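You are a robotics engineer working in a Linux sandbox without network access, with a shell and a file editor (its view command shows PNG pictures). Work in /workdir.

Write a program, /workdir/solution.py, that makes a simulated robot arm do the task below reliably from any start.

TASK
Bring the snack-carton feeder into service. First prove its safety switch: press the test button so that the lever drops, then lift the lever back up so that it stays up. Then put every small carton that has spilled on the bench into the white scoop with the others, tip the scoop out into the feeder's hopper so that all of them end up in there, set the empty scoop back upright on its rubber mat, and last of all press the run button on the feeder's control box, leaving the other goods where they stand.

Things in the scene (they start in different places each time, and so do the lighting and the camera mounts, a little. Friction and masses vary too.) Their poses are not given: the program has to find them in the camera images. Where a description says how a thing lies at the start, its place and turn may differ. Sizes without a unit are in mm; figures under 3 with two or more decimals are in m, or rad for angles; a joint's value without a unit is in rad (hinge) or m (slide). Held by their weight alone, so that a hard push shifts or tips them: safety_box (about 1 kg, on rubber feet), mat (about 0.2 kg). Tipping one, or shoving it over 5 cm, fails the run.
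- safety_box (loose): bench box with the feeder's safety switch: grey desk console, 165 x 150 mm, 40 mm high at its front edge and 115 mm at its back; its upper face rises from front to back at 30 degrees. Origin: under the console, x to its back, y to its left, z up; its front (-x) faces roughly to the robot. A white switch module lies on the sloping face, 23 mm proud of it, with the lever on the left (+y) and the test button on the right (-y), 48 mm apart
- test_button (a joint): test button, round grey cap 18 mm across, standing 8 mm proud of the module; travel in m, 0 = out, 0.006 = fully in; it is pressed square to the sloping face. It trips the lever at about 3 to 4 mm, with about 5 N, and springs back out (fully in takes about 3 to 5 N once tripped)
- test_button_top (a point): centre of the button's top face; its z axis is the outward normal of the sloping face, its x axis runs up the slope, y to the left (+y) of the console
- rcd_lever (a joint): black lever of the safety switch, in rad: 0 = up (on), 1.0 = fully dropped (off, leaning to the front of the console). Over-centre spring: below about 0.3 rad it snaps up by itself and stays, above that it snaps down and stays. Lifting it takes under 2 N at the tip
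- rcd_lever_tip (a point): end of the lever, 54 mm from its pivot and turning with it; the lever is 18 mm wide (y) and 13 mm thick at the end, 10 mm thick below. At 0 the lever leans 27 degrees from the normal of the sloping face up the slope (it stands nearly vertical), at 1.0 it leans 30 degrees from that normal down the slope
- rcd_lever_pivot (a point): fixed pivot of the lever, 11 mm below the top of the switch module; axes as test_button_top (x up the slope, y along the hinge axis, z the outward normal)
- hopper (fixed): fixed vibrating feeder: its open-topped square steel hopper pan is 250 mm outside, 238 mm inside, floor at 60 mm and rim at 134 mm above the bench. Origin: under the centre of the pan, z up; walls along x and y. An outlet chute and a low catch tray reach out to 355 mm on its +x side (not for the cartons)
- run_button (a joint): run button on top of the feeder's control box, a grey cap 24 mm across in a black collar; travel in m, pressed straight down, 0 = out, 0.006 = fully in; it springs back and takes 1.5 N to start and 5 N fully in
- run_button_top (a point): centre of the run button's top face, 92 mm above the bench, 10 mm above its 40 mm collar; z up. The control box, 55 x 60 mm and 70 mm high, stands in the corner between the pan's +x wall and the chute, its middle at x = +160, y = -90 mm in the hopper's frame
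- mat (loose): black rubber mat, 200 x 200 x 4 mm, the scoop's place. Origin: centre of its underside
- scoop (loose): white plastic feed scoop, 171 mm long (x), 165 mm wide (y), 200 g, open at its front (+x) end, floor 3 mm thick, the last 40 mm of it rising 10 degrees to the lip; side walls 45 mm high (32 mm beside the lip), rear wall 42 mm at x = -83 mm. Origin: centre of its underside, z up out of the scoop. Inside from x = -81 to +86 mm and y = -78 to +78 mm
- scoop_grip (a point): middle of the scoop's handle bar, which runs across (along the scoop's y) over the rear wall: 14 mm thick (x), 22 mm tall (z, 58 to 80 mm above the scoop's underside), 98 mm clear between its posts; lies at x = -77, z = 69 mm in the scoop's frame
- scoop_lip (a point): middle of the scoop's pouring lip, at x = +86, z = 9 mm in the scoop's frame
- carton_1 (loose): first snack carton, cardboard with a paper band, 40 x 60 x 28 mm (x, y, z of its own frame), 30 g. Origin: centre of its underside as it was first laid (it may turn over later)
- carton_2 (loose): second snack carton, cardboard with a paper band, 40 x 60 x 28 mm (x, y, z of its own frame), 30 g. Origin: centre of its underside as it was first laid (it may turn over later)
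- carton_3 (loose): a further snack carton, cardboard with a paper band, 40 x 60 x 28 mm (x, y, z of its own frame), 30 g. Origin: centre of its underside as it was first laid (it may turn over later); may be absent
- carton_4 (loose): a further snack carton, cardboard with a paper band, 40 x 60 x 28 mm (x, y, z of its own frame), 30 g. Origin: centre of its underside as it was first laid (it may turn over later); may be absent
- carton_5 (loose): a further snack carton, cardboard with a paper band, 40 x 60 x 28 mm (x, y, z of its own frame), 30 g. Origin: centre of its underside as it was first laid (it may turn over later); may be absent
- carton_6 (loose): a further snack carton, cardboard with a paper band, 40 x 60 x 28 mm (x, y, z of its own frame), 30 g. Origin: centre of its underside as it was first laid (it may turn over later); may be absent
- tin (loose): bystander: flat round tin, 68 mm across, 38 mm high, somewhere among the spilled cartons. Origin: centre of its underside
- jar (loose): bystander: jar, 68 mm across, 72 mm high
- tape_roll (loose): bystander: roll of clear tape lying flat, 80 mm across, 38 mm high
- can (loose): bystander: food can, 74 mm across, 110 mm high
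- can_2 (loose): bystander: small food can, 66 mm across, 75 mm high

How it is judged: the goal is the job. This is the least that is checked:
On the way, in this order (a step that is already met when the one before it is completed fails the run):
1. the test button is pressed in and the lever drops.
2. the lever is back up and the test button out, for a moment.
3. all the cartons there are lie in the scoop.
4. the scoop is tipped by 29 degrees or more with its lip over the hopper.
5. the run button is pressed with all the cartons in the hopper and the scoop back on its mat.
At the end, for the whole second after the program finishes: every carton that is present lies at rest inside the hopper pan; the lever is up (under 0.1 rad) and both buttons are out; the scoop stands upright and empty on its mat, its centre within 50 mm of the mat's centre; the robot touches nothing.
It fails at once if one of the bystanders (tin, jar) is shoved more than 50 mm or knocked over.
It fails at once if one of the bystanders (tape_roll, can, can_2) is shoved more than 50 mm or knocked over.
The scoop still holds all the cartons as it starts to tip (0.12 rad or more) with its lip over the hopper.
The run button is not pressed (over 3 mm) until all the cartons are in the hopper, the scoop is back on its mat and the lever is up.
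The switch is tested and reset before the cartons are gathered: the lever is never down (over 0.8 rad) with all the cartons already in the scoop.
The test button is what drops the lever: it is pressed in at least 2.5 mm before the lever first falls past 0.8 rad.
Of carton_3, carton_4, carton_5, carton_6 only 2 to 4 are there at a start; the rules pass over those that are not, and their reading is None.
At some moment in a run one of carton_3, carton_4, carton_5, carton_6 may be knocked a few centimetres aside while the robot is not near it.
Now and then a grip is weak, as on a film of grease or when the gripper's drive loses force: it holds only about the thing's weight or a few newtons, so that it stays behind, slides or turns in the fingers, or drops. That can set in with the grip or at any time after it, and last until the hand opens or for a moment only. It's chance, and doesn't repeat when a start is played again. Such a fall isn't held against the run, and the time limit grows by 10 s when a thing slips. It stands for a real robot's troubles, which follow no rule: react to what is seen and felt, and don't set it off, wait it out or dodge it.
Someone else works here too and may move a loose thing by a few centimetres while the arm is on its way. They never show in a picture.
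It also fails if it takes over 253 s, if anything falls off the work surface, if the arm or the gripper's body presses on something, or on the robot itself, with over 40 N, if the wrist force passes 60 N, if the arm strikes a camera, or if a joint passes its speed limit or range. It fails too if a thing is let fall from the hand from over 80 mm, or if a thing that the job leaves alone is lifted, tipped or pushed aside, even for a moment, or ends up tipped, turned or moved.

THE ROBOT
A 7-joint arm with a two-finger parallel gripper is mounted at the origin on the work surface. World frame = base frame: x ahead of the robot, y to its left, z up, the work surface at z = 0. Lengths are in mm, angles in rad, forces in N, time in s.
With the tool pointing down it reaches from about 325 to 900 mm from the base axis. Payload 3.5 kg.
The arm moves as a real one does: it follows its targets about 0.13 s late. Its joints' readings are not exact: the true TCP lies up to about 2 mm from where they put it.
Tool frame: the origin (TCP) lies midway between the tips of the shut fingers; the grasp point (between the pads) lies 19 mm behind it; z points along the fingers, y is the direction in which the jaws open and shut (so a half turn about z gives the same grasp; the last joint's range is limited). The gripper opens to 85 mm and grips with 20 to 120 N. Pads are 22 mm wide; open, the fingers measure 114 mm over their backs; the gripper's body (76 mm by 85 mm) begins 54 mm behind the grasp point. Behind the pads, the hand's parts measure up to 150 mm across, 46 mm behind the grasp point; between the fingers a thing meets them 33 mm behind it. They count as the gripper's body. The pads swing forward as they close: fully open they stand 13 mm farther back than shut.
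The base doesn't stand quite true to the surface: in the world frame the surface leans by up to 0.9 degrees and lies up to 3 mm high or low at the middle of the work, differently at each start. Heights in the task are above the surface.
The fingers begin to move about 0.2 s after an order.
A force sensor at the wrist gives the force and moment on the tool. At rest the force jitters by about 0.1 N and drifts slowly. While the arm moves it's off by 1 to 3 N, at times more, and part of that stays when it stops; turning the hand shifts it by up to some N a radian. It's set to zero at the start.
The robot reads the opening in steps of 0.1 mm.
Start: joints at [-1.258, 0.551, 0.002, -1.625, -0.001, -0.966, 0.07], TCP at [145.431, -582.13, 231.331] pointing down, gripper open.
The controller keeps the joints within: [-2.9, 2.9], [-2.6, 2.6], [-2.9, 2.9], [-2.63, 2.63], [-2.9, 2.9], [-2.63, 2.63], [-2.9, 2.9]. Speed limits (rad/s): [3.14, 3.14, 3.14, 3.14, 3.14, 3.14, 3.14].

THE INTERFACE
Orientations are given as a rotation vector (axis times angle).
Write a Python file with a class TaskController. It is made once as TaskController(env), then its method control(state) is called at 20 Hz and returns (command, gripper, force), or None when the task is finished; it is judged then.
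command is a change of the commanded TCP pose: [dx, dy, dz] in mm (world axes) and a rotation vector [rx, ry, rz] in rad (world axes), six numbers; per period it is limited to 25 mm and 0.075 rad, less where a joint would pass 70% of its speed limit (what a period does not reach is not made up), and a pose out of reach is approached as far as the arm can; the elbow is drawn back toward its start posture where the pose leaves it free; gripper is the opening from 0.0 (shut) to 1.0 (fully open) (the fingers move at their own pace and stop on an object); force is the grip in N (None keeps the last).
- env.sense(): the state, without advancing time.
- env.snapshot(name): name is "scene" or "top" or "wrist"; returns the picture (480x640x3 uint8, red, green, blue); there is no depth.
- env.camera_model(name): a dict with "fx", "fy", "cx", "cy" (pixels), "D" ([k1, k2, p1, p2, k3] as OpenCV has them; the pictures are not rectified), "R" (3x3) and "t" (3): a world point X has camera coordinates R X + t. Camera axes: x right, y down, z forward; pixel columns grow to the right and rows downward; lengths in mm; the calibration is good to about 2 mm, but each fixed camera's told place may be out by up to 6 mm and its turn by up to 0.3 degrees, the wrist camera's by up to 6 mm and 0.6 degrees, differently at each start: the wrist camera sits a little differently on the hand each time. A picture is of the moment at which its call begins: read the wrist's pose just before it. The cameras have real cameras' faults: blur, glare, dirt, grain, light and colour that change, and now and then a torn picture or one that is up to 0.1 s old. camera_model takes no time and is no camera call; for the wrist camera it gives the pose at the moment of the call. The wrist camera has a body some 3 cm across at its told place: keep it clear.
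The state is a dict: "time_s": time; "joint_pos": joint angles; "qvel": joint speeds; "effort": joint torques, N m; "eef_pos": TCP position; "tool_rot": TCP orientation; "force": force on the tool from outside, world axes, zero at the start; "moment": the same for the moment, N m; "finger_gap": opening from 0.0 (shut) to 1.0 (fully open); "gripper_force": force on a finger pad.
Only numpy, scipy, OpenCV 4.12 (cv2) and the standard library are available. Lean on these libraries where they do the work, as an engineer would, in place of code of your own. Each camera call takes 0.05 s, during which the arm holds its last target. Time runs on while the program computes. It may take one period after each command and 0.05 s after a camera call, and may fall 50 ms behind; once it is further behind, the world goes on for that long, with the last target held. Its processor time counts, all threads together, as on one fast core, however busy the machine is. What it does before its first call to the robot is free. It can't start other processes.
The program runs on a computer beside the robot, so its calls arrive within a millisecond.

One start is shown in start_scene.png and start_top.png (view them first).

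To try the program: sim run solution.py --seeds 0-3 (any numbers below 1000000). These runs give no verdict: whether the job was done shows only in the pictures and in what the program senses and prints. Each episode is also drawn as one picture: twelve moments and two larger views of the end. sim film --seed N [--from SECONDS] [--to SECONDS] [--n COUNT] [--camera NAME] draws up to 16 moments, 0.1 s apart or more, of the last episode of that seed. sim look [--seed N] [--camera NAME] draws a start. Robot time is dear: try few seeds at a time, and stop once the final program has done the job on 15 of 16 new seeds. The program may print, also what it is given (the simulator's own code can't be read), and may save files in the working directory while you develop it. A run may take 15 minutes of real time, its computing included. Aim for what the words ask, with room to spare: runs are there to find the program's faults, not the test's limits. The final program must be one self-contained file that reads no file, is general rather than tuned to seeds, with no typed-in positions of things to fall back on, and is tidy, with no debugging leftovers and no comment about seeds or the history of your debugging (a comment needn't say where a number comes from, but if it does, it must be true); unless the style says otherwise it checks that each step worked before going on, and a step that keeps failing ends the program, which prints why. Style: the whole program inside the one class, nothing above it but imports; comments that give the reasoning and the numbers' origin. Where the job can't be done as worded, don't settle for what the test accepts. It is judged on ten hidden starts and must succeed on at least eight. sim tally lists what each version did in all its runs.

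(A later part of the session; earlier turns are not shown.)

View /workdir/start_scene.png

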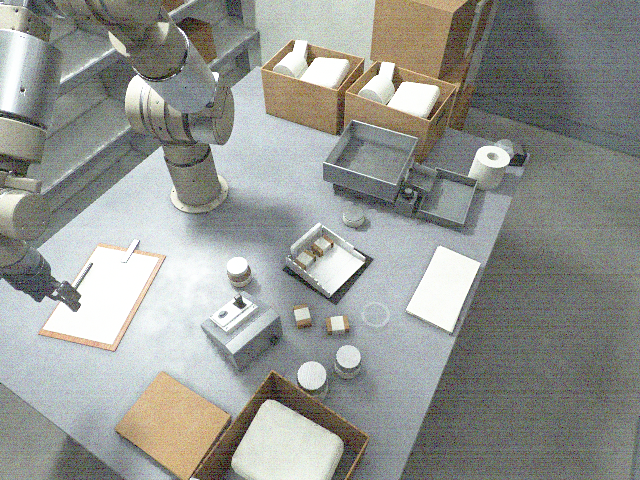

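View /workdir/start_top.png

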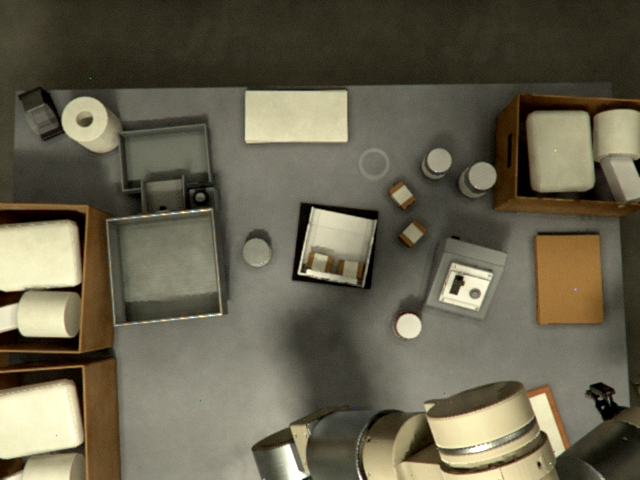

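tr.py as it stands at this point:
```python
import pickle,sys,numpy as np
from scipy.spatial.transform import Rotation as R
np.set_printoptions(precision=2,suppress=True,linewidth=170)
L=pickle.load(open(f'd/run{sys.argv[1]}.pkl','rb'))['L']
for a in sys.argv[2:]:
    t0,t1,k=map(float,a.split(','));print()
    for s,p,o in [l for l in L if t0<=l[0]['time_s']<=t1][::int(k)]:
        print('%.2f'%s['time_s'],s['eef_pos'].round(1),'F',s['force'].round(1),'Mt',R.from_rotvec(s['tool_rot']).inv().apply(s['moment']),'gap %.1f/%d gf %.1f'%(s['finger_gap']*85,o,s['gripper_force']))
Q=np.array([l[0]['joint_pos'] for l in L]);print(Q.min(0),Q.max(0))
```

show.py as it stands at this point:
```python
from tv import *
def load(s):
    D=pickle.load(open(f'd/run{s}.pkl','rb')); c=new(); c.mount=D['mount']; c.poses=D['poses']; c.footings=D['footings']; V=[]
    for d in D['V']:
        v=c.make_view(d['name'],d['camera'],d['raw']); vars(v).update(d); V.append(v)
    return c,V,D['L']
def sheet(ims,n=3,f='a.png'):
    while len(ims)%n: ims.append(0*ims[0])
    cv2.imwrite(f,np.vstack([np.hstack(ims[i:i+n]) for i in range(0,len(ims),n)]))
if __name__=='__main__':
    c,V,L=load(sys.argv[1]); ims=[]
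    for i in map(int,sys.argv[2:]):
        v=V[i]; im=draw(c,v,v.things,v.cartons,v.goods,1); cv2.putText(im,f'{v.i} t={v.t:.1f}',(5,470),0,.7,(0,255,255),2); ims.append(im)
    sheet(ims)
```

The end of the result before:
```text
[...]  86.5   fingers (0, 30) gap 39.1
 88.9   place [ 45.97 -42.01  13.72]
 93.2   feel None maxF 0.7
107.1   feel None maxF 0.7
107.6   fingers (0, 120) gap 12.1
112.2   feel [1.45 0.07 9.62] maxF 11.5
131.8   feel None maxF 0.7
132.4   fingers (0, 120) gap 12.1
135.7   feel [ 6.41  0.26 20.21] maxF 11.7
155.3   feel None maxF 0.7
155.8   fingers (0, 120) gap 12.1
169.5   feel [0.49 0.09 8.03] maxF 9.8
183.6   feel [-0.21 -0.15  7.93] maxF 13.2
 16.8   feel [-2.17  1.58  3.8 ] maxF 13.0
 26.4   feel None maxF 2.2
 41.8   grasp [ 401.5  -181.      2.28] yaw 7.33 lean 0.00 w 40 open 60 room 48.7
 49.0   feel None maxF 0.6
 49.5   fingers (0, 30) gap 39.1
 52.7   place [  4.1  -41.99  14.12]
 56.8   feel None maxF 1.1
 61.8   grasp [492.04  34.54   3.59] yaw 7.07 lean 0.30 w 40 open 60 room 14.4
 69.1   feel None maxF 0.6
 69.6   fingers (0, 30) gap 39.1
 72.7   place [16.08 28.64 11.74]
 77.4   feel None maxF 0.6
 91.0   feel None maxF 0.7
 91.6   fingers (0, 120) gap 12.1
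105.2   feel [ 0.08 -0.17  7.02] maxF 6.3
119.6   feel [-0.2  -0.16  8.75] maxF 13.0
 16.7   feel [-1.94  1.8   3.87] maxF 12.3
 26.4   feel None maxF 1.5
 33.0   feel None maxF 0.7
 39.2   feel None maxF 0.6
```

```bash
cd /workdir; python3 tr.py 9 107.4,108.2,1 108.3,113,5 132.2,133,1 133,136.5,5; sed -n '/^10[0-9]\.[0-9] /,/^15[0-9]\./p' d/run9.txt | cut -c1-200; cat d/run12.txt;  python3 - <<'E'
from show import *
ims=[]
for s,I in ((12,(5,7,8)),):
    c,V,L=load(s)
    for i in I: v=V[i]; ims.append(draw(c,v,v.things,v.cartons,v.goods,1))
c,V,L=load(9)
W=[v for v in V if v.name=='wrist' and v.t>50 and (v.cartons and v.things or v.t>170)]
ims+=[draw(c,v,v.things,v.cartons,v.goods,1) for v in W[-9:]]
sheet(ims)
E
```

View /workdir/a.png

```text

107.44 [462.  -16.7  53.3] F [-3.5  1.8  6.1] Mt [-0.75 -0.48 -0.05] gap 12.4/0 gf 97.6
107.49 [462.6 -16.6  53.3] F [-0.1  0.5  2.6] Mt [-0.07 -0.06 -0.01] gap 12.1/0 gf 118.2
107.54 [462.7 -16.6  53.3] F [0.1 1.1 0.5] Mt [ 0.06 -0.24 -0.01] gap 12.1/0 gf 118.0
107.59 [462.7 -16.6  53.3] F [-0.2  0.4  3.7] Mt [-0.16 -0.05  0.01] gap 12.1/0 gf 118.3
107.64 [462.7 -16.6  53.3] F [0.2 0.7 3.1] Mt [-0.06 -0.15 -0.  ] gap 12.1/0 gf 118.3
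107.69 [462.5 -16.6  53.2] F [ 0.3  0.4 -2.2] Mt [-0.02 -0.04 -0.02] gap 13.1/0 gf 53.6
107.74 [462.5 -16.6  53.1] F [ 0.7 -0.1 -2.9] Mt [ 0.02 -0.   -0.02] gap 13.4/0 gf 31.2
107.79 [462.1 -16.7  53.6] F [-0.1 -0.5 -3. ] Mt [-0.07  0.01 -0.01] gap 13.4/0 gf 28.7
107.84 [461.9 -16.6  54.9] F [-0.2 -0.3 -3.1] Mt [-0.03  0.02 -0.01] gap 13.4/0 gf 27.4
107.89 [462.  -16.3  57.4] F [-1.5  0.1 -4.8] Mt [-0.34 -0.08 -0.01] gap 11.9/0 gf 119.0
107.94 [463.9 -16.1  61.4] F [-1.5 -0.3 -5. ] Mt [-0.32 -0.04 -0.  ] gap 11.9/0 gf 119.0
107.99 [467.7 -16.1  66.8] F [ 0.1 -0.7 -3.4] Mt [-0.18 -0.01 -0.  ] gap 11.9/0 gf 119.1
108.04 [471.6 -16.1  72.3] F [ 0.4 -0.7 -2.9] Mt [-0.12 -0.   -0.01] gap 11.9/0 gf 119.2
108.09 [474.5 -15.9  76.8] F [-0.3 -0.7 -3.1] Mt [-0.09 -0.01 -0.  ] gap 11.9/0 gf 119.3
108.14 [476.1 -15.8  79.5] F [ 0.4 -0.5 -2.6] Mt [-0.07 -0.01 -0.01] gap 11.9/0 gf 119.3
108.19 [476.  -15.7  80.3] F [ 0.1  0.1 -3.1] Mt [-0.13 -0.04 -0.01] gap 11.9/0 gf 119.3

108.34 [475.  -16.1  80.2] F [-0.  -0.3 -3.7] Mt [-0.15 -0.01 -0.01] gap 11.9/0 gf 119.3
108.59 [474.9 -15.7  79.7] F [-0.3  0.2 -3.8] Mt [-0.19 -0.02 -0.01] gap 11.9/0 gf 119.3
108.84 [474.6 -15.8  79.5] F [-0.3 -0.1 -3.6] Mt [-0.18 -0.02 -0.01] gap 11.9/0 gf 119.3
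109.09 [474.9 -15.8  79.8] F [-0.6 -0.2 -3.7] Mt [-0.19 -0.01 -0.01] gap 11.9/0 gf 119.3
109.34 [474.6 -15.8  78.9] F [-0.5 -0.3 -3.8] Mt [-0.18 -0.02 -0.  ] gap 11.9/0 gf 119.3
109.59 [473.4 -15.9  76.5] F [-0.5 -0.2 -3.5] Mt [-0.19 -0.02 -0.01] gap 11.9/0 gf 119.3
109.84 [472.5 -16.   74.4] F [-0.6 -0.  -3.9] Mt [-0.18 -0.02 -0.01] gap 11.9/0 gf 119.3
110.09 [471.5 -16.   72.3] F [-0.3 -0.1 -3.5] Mt [-0.19 -0.03 -0.  ] gap 11.9/0 gf 119.3
110.34 [470.6 -16.1  70.3] F [-0.5 -0.  -3.5] Mt [-0.19 -0.02 -0.  ] gap 11.9/0 gf 119.3
110.59 [469.6 -16.2  68.3] F [-0.5 -0.4 -3.4] Mt [-0.18 -0.02 -0.01] gap 11.9/0 gf 119.3
110.84 [468.7 -16.2  66.2] F [-0.2  0.  -3.6] Mt [-0.18 -0.02 -0.01] gap 11.9/0 gf 119.3
111.09 [467.8 -16.3  64.2] F [-0.6  0.2 -3.8] Mt [-0.18 -0.02 -0.01] gap 11.9/0 gf 119.3
111.34 [466.8 -16.4  62.2] F [-0.5  0.  -3.3] Mt [-0.18 -0.02 -0.01] gap 11.9/0 gf 119.3
111.59 [465.9 -16.5  60.2] F [-0.5 -0.4 -3.3] Mt [-0.19 -0.02 -0.01] gap 11.9/0 gf 119.3
111.84 [465.  -16.6  58.1] F [-0.4 -0.3 -3.8] Mt [-0.19 -0.01 -0.  ] gap 11.9/0 gf 119.3
112.09 [464.  -16.6  56.1] F [-0.4  0.2 -3.5] Mt [-0.18 -0.02 -0.01] gap 11.9/0 gf 119.3
112.34 [463.9 -16.6  55.8] F [-0.8  1.   6.3] Mt [-0.35 -0.27  0.  ] gap 11.9/32 gf 121.1
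112.59 [464.  -16.6  55.7] F [-0.5  0.  -0.4] Mt [ 0.01 -0.   -0.01] gap 31.9/32 gf 0.0
112.84 [464.  -16.6  56.1] F [-0.3  0.  -0.7] Mt [ 0.02 -0.   -0.01] gap 31.9/32 gf 0.0

132.21 [465.1 -16.4  53.2] F [-0.3  0.8  9.1] Mt [-0.03 -0.08  0.  ] gap 12.1/0 gf 118.8
132.26 [465.1 -16.4  53.2] F [ 0.2  0.6 -0.4] Mt [-0.   -0.17  0.  ] gap 12.1/0 gf 117.4
132.31 [465.1 -16.4  53.2] F [-0.4  0.2  3.6] Mt [-0.18 -0.08  0.  ] gap 12.1/0 gf 118.1
132.36 [465.1 -16.5  53.2] F [0.1 0.4 2. ] Mt [-0.07 -0.11  0.01] gap 12.1/0 gf 117.8
132.41 [465.1 -16.4  53.2] F [ 0.7 -0.2 -3.2] Mt [-0.05 -0.    0.  ] gap 13.0/0 gf 62.3
132.46 [464.9 -16.4  53.1] F [ 0.4 -0.1 -2. ] Mt [ 0.   -0.01 -0.02] gap 13.7/0 gf 15.8
132.51 [464.8 -16.5  53.9] F [ 0.5 -0.2 -2.2] Mt [ 0.05  0.01 -0.01] gap 13.7/0 gf 12.0
132.56 [464.8 -16.4  55.9] F [ 0.7 -0.4 -1.1] Mt [ 0.05  0.01 -0.02] gap 13.7/0 gf 11.4
132.61 [464.8 -16.3  58.3] F [ 0.2  0.1 -1.6] Mt [ 0.05  0.   -0.02] gap 13.7/0 gf 10.3
132.66 [464.9 -16.2  61. ] F [-2.2  0.1 -2.2] Mt [-0.37 -0.01 -0.03] gap 13.7/0 gf 9.2
132.71 [466.3 -16.3  64.6] F [-3.2 -0.2 -1.5] Mt [-0.43 -0.    0.  ] gap 13.7/0 gf 8.0
132.76 [470.  -16.2  69. ] F [-1.8  0.5 -3.8] Mt [-0.29 -0.06 -0.01] gap 10.9/0 gf 119.7
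132.81 [474.  -15.9  73.4] F [-0.2  0.1 -3.6] Mt [-0.12 -0.03 -0.01] gap 10.9/0 gf 119.4
132.86 [477.  -15.6  77.1] F [ 0.2 -0.2 -3.5] Mt [-0.07  0.02  0.01] gap 10.9/0 gf 119.4
132.91 [478.4 -15.5  79.3] F [ 0.5 -0.4 -2.6] Mt [-0.06 -0.06 -0.03] gap 10.9/0 gf 119.5
132.96 [478.3 -15.5  80. ] F [-0.1 -0.6 -2.9] Mt [-0.14  0.01  0.01] gap 10.9/0 gf 119.5

133.01 [477.4 -15.6  79.9] F [-1.  -0.4 -4. ] Mt [-0.22  0.01 -0.01] gap 10.9/0 gf 119.4
133.26 [477.3 -15.9  80. ] F [-0.5 -0.2 -3.6] Mt [-0.18  0.02  0.01] gap 10.9/0 gf 119.4
133.51 [477.6 -15.7  79.7] F [-0.4 -0.1 -3.6] Mt [-0.18 -0.07 -0.03] gap 10.9/0 gf 119.4
133.76 [477.2 -15.7  79.7] F [-0.3 -0.4 -3.6] Mt [-0.19  0.02  0.  ] gap 10.9/0 gf 119.4
134.01 [477.3 -15.7  79.4] F [-0.2 -0.3 -3.6] Mt [-0.19 -0.02  0.  ] gap 10.9/0 gf 119.4
134.26 [476.4 -15.7  77.4] F [-0.4  0.2 -3.7] Mt [-0.19 -0.05 -0.03] gap 10.9/0 gf 119.4
134.51 [475.4 -15.8  75.2] F [-0.3 -0.5 -3.7] Mt [-0.19  0.03  0.02] gap 10.9/0 gf 119.4
134.76 [474.4 -15.9  73.1] F [-0.1  0.1 -3.7] Mt [-0.18 -0.07 -0.03] gap 10.9/0 gf 119.4
135.01 [473.5 -15.9  71.1] F [-0.3 -0.3 -3.6] Mt [-0.19  0.03  0.02] gap 10.9/0 gf 119.4
135.26 [472.5 -16.   69.1] F [-0.6 -0.4 -3.4] Mt [-0.18 -0.05 -0.01] gap 10.9/0 gf 119.4
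135.51 [471.6 -16.2  67.1] F [-0.3 -0.1 -3.6] Mt [-0.18 -0.01 -0.01] gap 10.9/0 gf 119.4
135.76 [471.4 -16.2  66.4] F [-1.3  1.2  7.5] Mt [-0.35 -0.34 -0.01] gap 10.9/32 gf 121.1
136.01 [471.6 -16.3  66.4] F [-0.4 -0.4 -0.2] Mt [ 0.02 -0.   -0.01] gap 31.1/32 gf 0.0
136.26 [471.6 -16.2  66.6] F [-0.5 -0.5 -0.5] Mt [ 0.02  0.   -0.  ] gap 31.9/32 gf 0.0
[-1.26  0.03 -0.48 -2.23 -0.53 -1.72 -2.03] [ 1.01  1.07  0.25 -1.27  1.35 -0.26  2.34]
102.2   fit scoop [31] [539.11 -11.36   2.95] [ 4.02  0.21 -0.05] share 0.99
102.2   cartons wrist 31 z6.9 ['587,-50,3d h28:0.93', '544,31,8d h28:0.93', '485,25,2d h28:0.93', '491,-52,3d h28:0.91', '535,-44,3d h28:0.91']
107.1   feel None maxF 0.7
107.6   fingers (0, 120) gap 12.1
107.7   SAY the scoop is slipping
112.2   feel [1.45 0.07 9.62] maxF 11.5
112.7   fingers (32,) gap 31.9
115.8   search scoop [33, 34] [540.   -8.    0.    0.1] 0.69
119.6   fit scoop [35] [541.86 -11.12   0.74] [ 3.82 -0.01  0.  ] share 0.98
121.2   fit scoop [36] [541.25 -11.61   1.34] [ 3.88 -0.02 -0.  ] share 0.99
121.2   fit scoop [35, 36] [541.4  -11.39   2.83] [3.78 0.26 0.01] share 0.98 [ 2.3   3.63 -1.88  0.54  0.2  -0.06]
123.4   search scoop [38, 39] [541.4  -11.39   2.83   0.07] 0.67
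123.4   search mat [38, 39] [537.7   -6.7   -1.6   -0.01] 0.81
123.4   cartons top 38 z-1.8 ['460,-8,77d h28:0.67', '785,-532,7d h28:0.62']
123.4   cartons scene 39 z-1.8 []
126.9   fit scoop [40] [541.58 -11.37   2.89] [3.82 0.26 0.01] share 0.93
126.9   cartons wrist 40 z6.9 ['546,31,8d h28:0.94', '588,-50,3d h28:0.94', '488,25,2d h28:0.92', '494,-52,3d h28:0.91', '537,-44,3d h28:0.91']
131.8   feel None maxF 0.7
132.4   fingers (0, 120) gap 12.1
132.5   SAY the scoop is slipping
135.7   feel [ 6.41  0.26 20.21] maxF 11.7
136.2   fingers (32,) gap 31.9
139.3   search scoop [42, 43] [548.   -8.    0.    0.1] 0.69
143.0   fit scoop [44] [548.46 -10.92   0.55] [ 3.55 -0.01  0.  ] share 1.00
144.6   fit scoop [45] [548.17 -11.5    0.91] [ 3.59 -0.01 -0.01] share 0.99
144.6   fit scoop [44, 45] [548.25 -11.27   2.52] [ 3.53  0.4  -0.1 ] share 0.99 [ 2.35  3.83 -1.83  0.58  0.2  -0.1 ]
146.8   search scoop [47, 48] [548.25 -11.27   2.52   0.06] 0.67
146.8   search mat [47, 48] [541.7   -6.7   -1.6   -0.01] 0.66
146.8   cartons top 47 z-1.9 ['468,10,63d h40:0.68', '740,-500,36d h28:0.63', '578,72,143d h40:0.62']
146.8   cartons scene 48 z-1.9 []
150.4   fit scoop [49] [548.57 -11.27   2.63] [ 3.61  0.4  -0.1 ] share 0.98
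  0.0   search console [0, 1] [ 352.   -368.      0.     -0.74] 0.70
  0.0   search scoop [0, 1] [624.   -76.     0.    -0.08] 0.74
  0.0   search hopper [0, 1] [432.   312.     0.    -0.14] 0.29
  5.2   fit console [2] [ 347.29 -366.19    0.35] [-43.46  -0.    -0.  ] share 0.85
  7.5   fit console [3] [ 346.97 -365.54    0.63] [-43.23   0.    -0.  ] share 0.91
 10.3   fit console [4] [ 347.03 -365.46    0.99] [-43.38   0.01  -0.01] share 0.83
 10.3   fit console [2, 3, 4] [ 346.33 -365.72   -0.93] [-43.41  -0.11  -0.11] share 0.82 [-0.15  0.67 -4.24 -0.04 -0.05  0.02]
 11.9   fit console [5] [ 346.08 -365.45   -0.97] [-43.26  -0.12  -0.1 ] share 0.94
 16.7   feel [-1.94  1.8   3.87] maxF 12.3
 18.4   fit console [6] [ 345.92 -365.46   -0.89] [-43.39  -0.12  -0.1 ] share 0.88
 18.4   SAY the test button dropped the lever
 21.1   fit console [7] [ 345.65 -365.96   -1.  ] [-43.58  -0.13  -0.09] share 0.85
 26.4   feel None maxF 1.5
 28.2   fit console [8] [ 345.82 -366.03   -1.05] [-43.37  -0.14  -0.09] share 0.92
 33.0   feel None maxF 0.7
 34.4   fit console [9] [ 346.1  -366.12   -1.14] [-43.43  -0.15  -0.08] share 0.91
 39.2   feel None maxF 0.6
 40.6   fit console [10] [ 345.98 -366.11   -1.39] [-43.35  -0.16  -0.08] share 0.88
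 40.6   SAY giving up: the lever does not stay up
```

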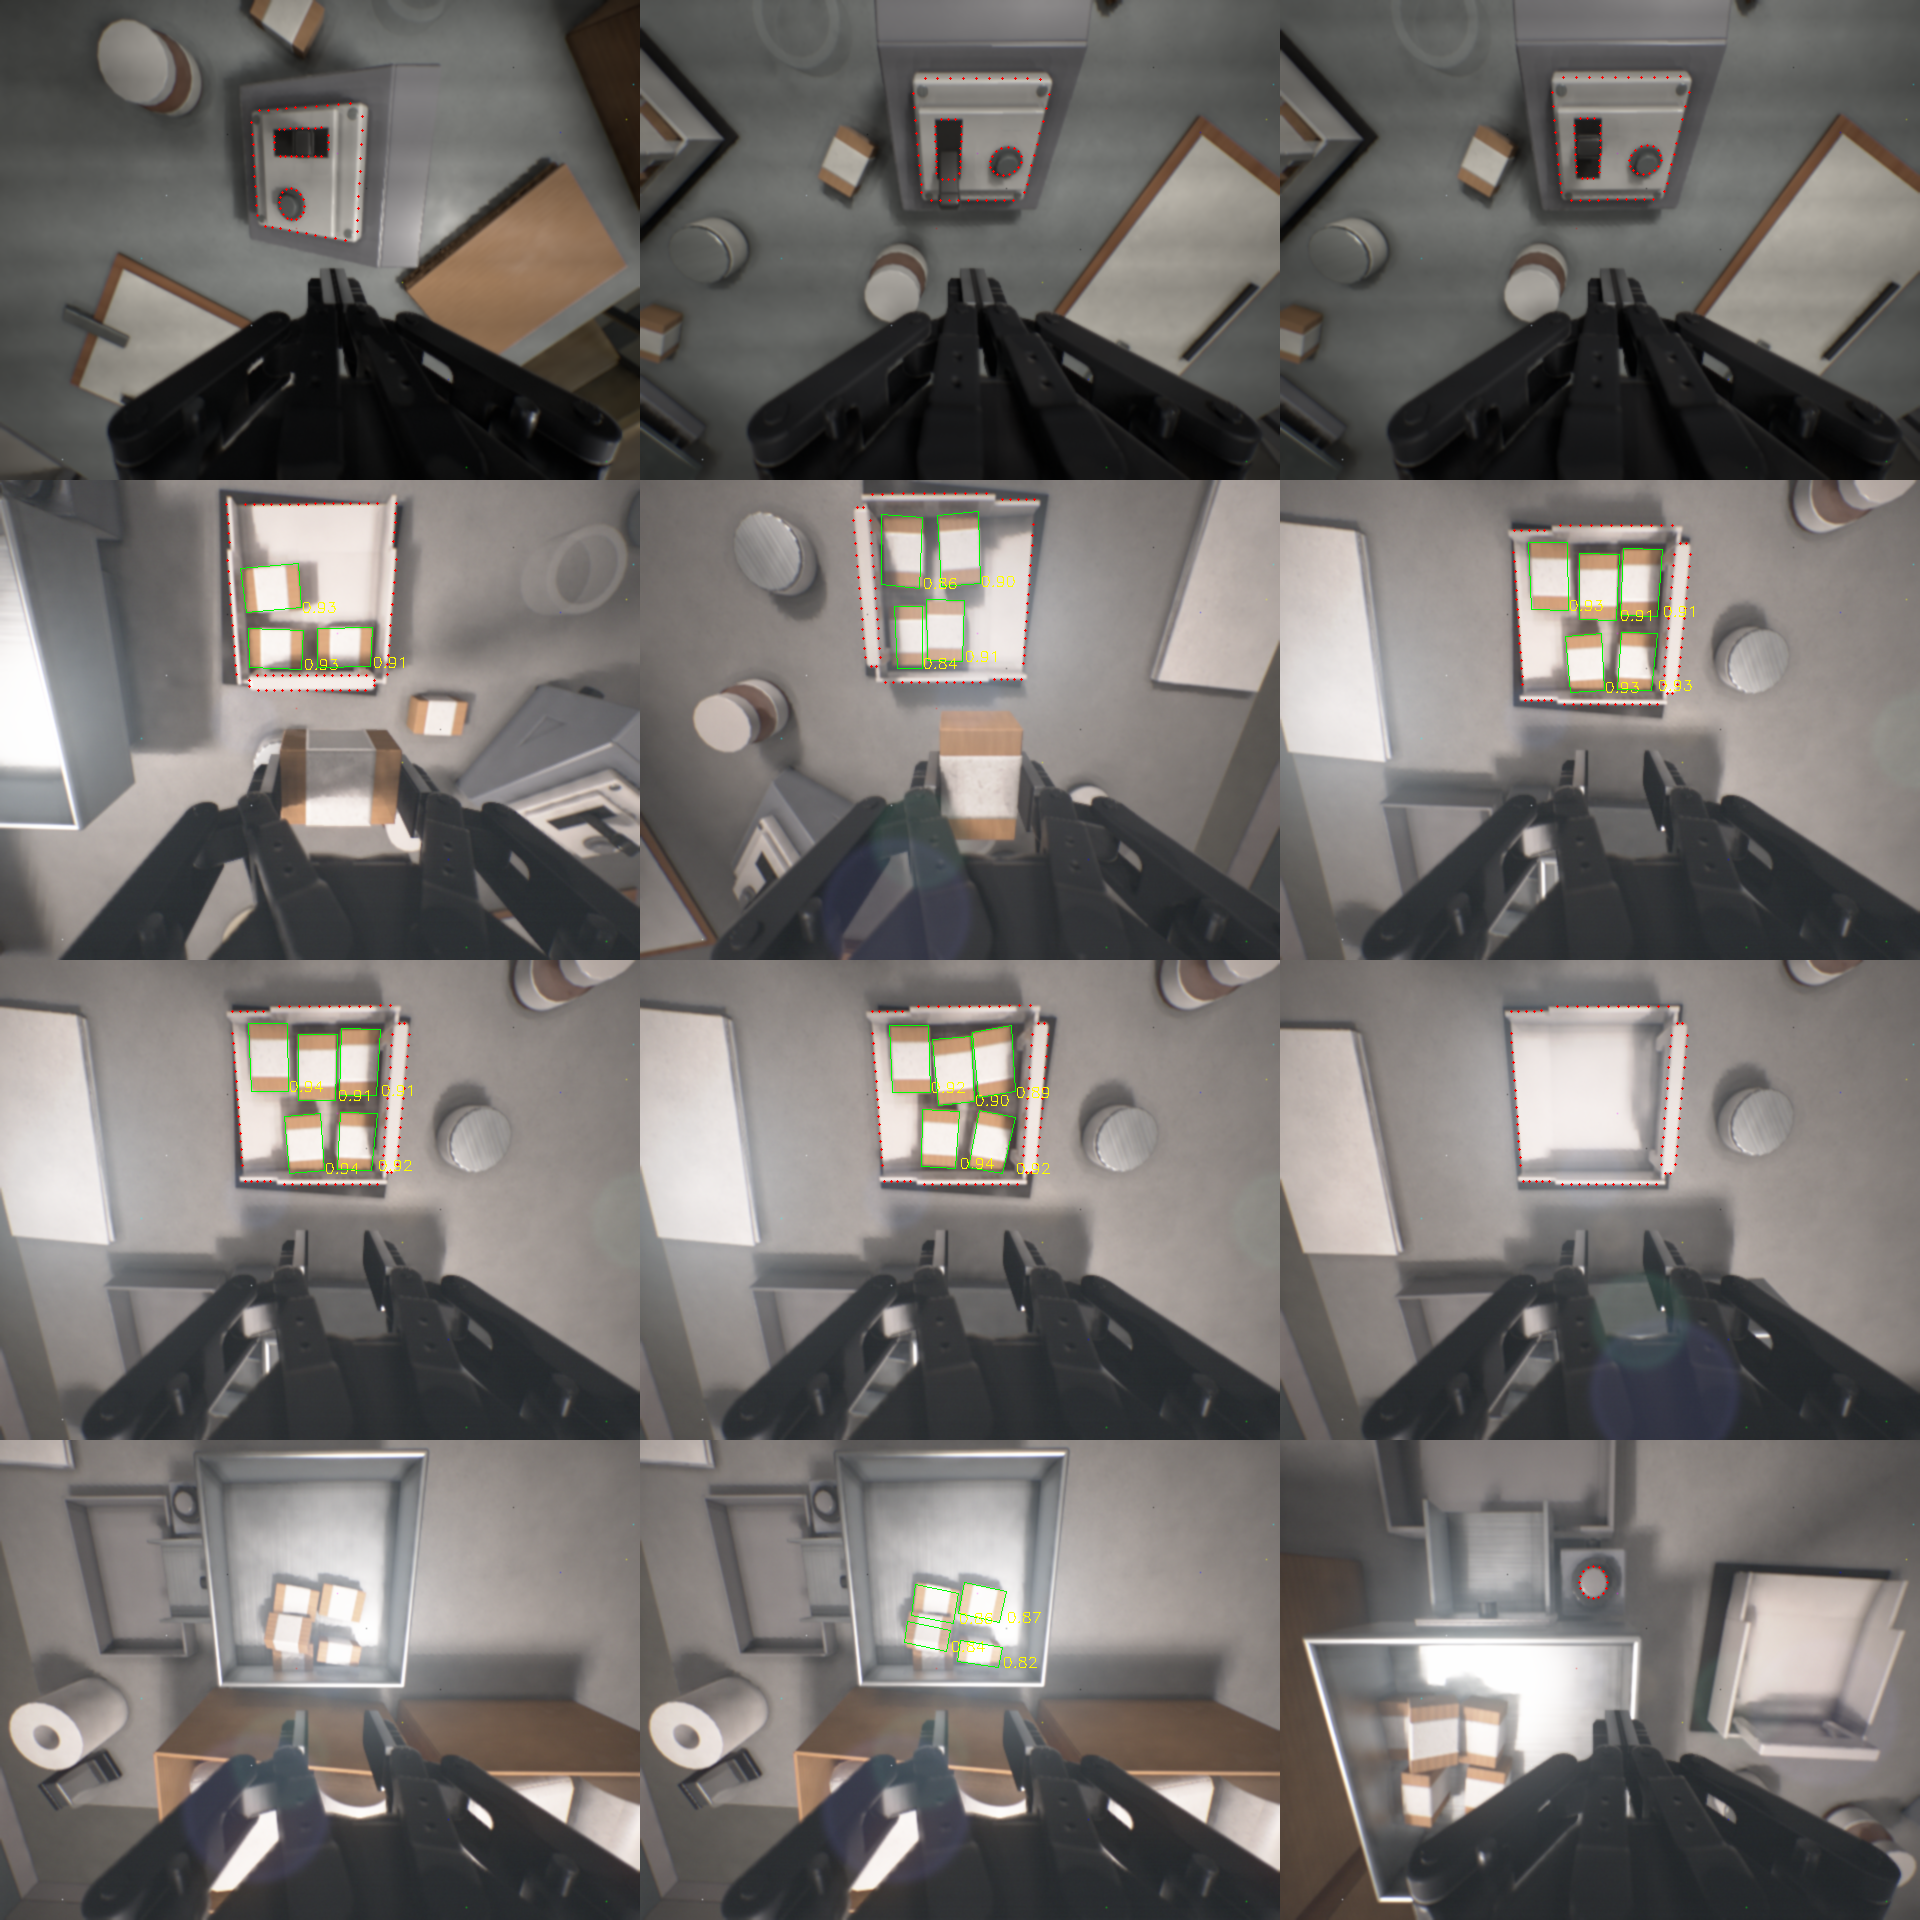

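```bash
cd /workdir; python3 - <<'E'
from show import *
for s in (1,2,3,6,9,11,12):
    c,V,L=load(s);o=[]
    for v in V[5:9]:
        c.poses['console']=v.things[0][1]
        sh=lambda r,Y: np.median(c.sample(v.grey,c.project(v,np.array([c.lever_point(1,r,-6,y) for y in Y]))))
        blk=np.median(c.sample(v.grey,c.project(v,c.to_world(c.poses['console'],c.to_world(c.FACE,[(x,24,0) for x in range(-12,32,4)])))))
        o.append(np.array([(sh(r,(-4,0,4))-blk)/(sh(r,(-16,-19,-22))-blk) for r in (32,35,38,41,44,47,50)]))
    print(s,'up',o[0],o[3],'\n  dn',o[1],o[2])
E
```

```text
1 up [0.32 0.95 0.99 0.95 0.85 0.87 0.91] [0.25 0.94 0.94 0.93 0.93 0.92 0.89] 
  dn [ 0.    0.02  0.01 -0.01 -0.02  0.02  0.12] [-0.   -0.01 -0.01 -0.01 -0.    0.03  0.14]
2 up [0.15 0.95 0.97 0.97 0.96 0.99 0.95] [0.51 0.99 0.98 0.98 0.99 0.99 1.01] 
  dn [ 0.08  0.08  0.08  0.04 -0.03  0.06  0.09] [0.19 0.19 0.16 0.11 0.01 0.12 0.22]
3 up [0.36 0.99 0.99 0.99 0.99 0.99 0.97] [0.44 1.02 1.03 1.03 1.   1.03 1.01] 
  dn [0.11 0.11 0.09 0.07 0.01 0.07 0.2 ] [0.18 0.19 0.16 0.1  0.03 0.09 0.27]
6 up [0.1  1.   1.01 1.03 1.02 1.03 1.07] [0.41 0.99 0.98 0.96 0.94 0.91 1.07] 
  dn [-0.05 -0.05 -0.07 -0.1  -0.1  -0.07 -0.04] [0.02 0.08 0.16 0.24 0.31 0.35 0.6 ]
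9 up [0.21 1.   1.02 1.02 1.01 1.01 0.98] [0.53 1.03 1.03 1.02 1.03 1.05 1.1 ] 
  dn [-0.26 -0.11 -0.11 -0.13 -0.19 -0.16 -0.25] [ 0.01  0.03  0.02 -0.   -0.02  0.04  0.25]
11 up [0.35 0.99 0.99 0.98 0.98 0.99 0.97] [0.77 1.01 1.01 1.   1.   1.03 0.92] 
  dn [ 0.    0.01  0.01 -0.   -0.04  0.01  0.1 ] [0.02 0.02 0.04 0.03 0.   0.05 0.15]
12 up [0.25 0.88 0.89 0.9  0.87 1.01 1.02] [0.21 0.96 0.98 1.   1.03 0.98 1.13] 
  dn [0.21 0.22 0.2  0.24 0.03 0.18 1.39] [0.28 0.32 0.33 0.47 0.28 0.33 5.29]
```

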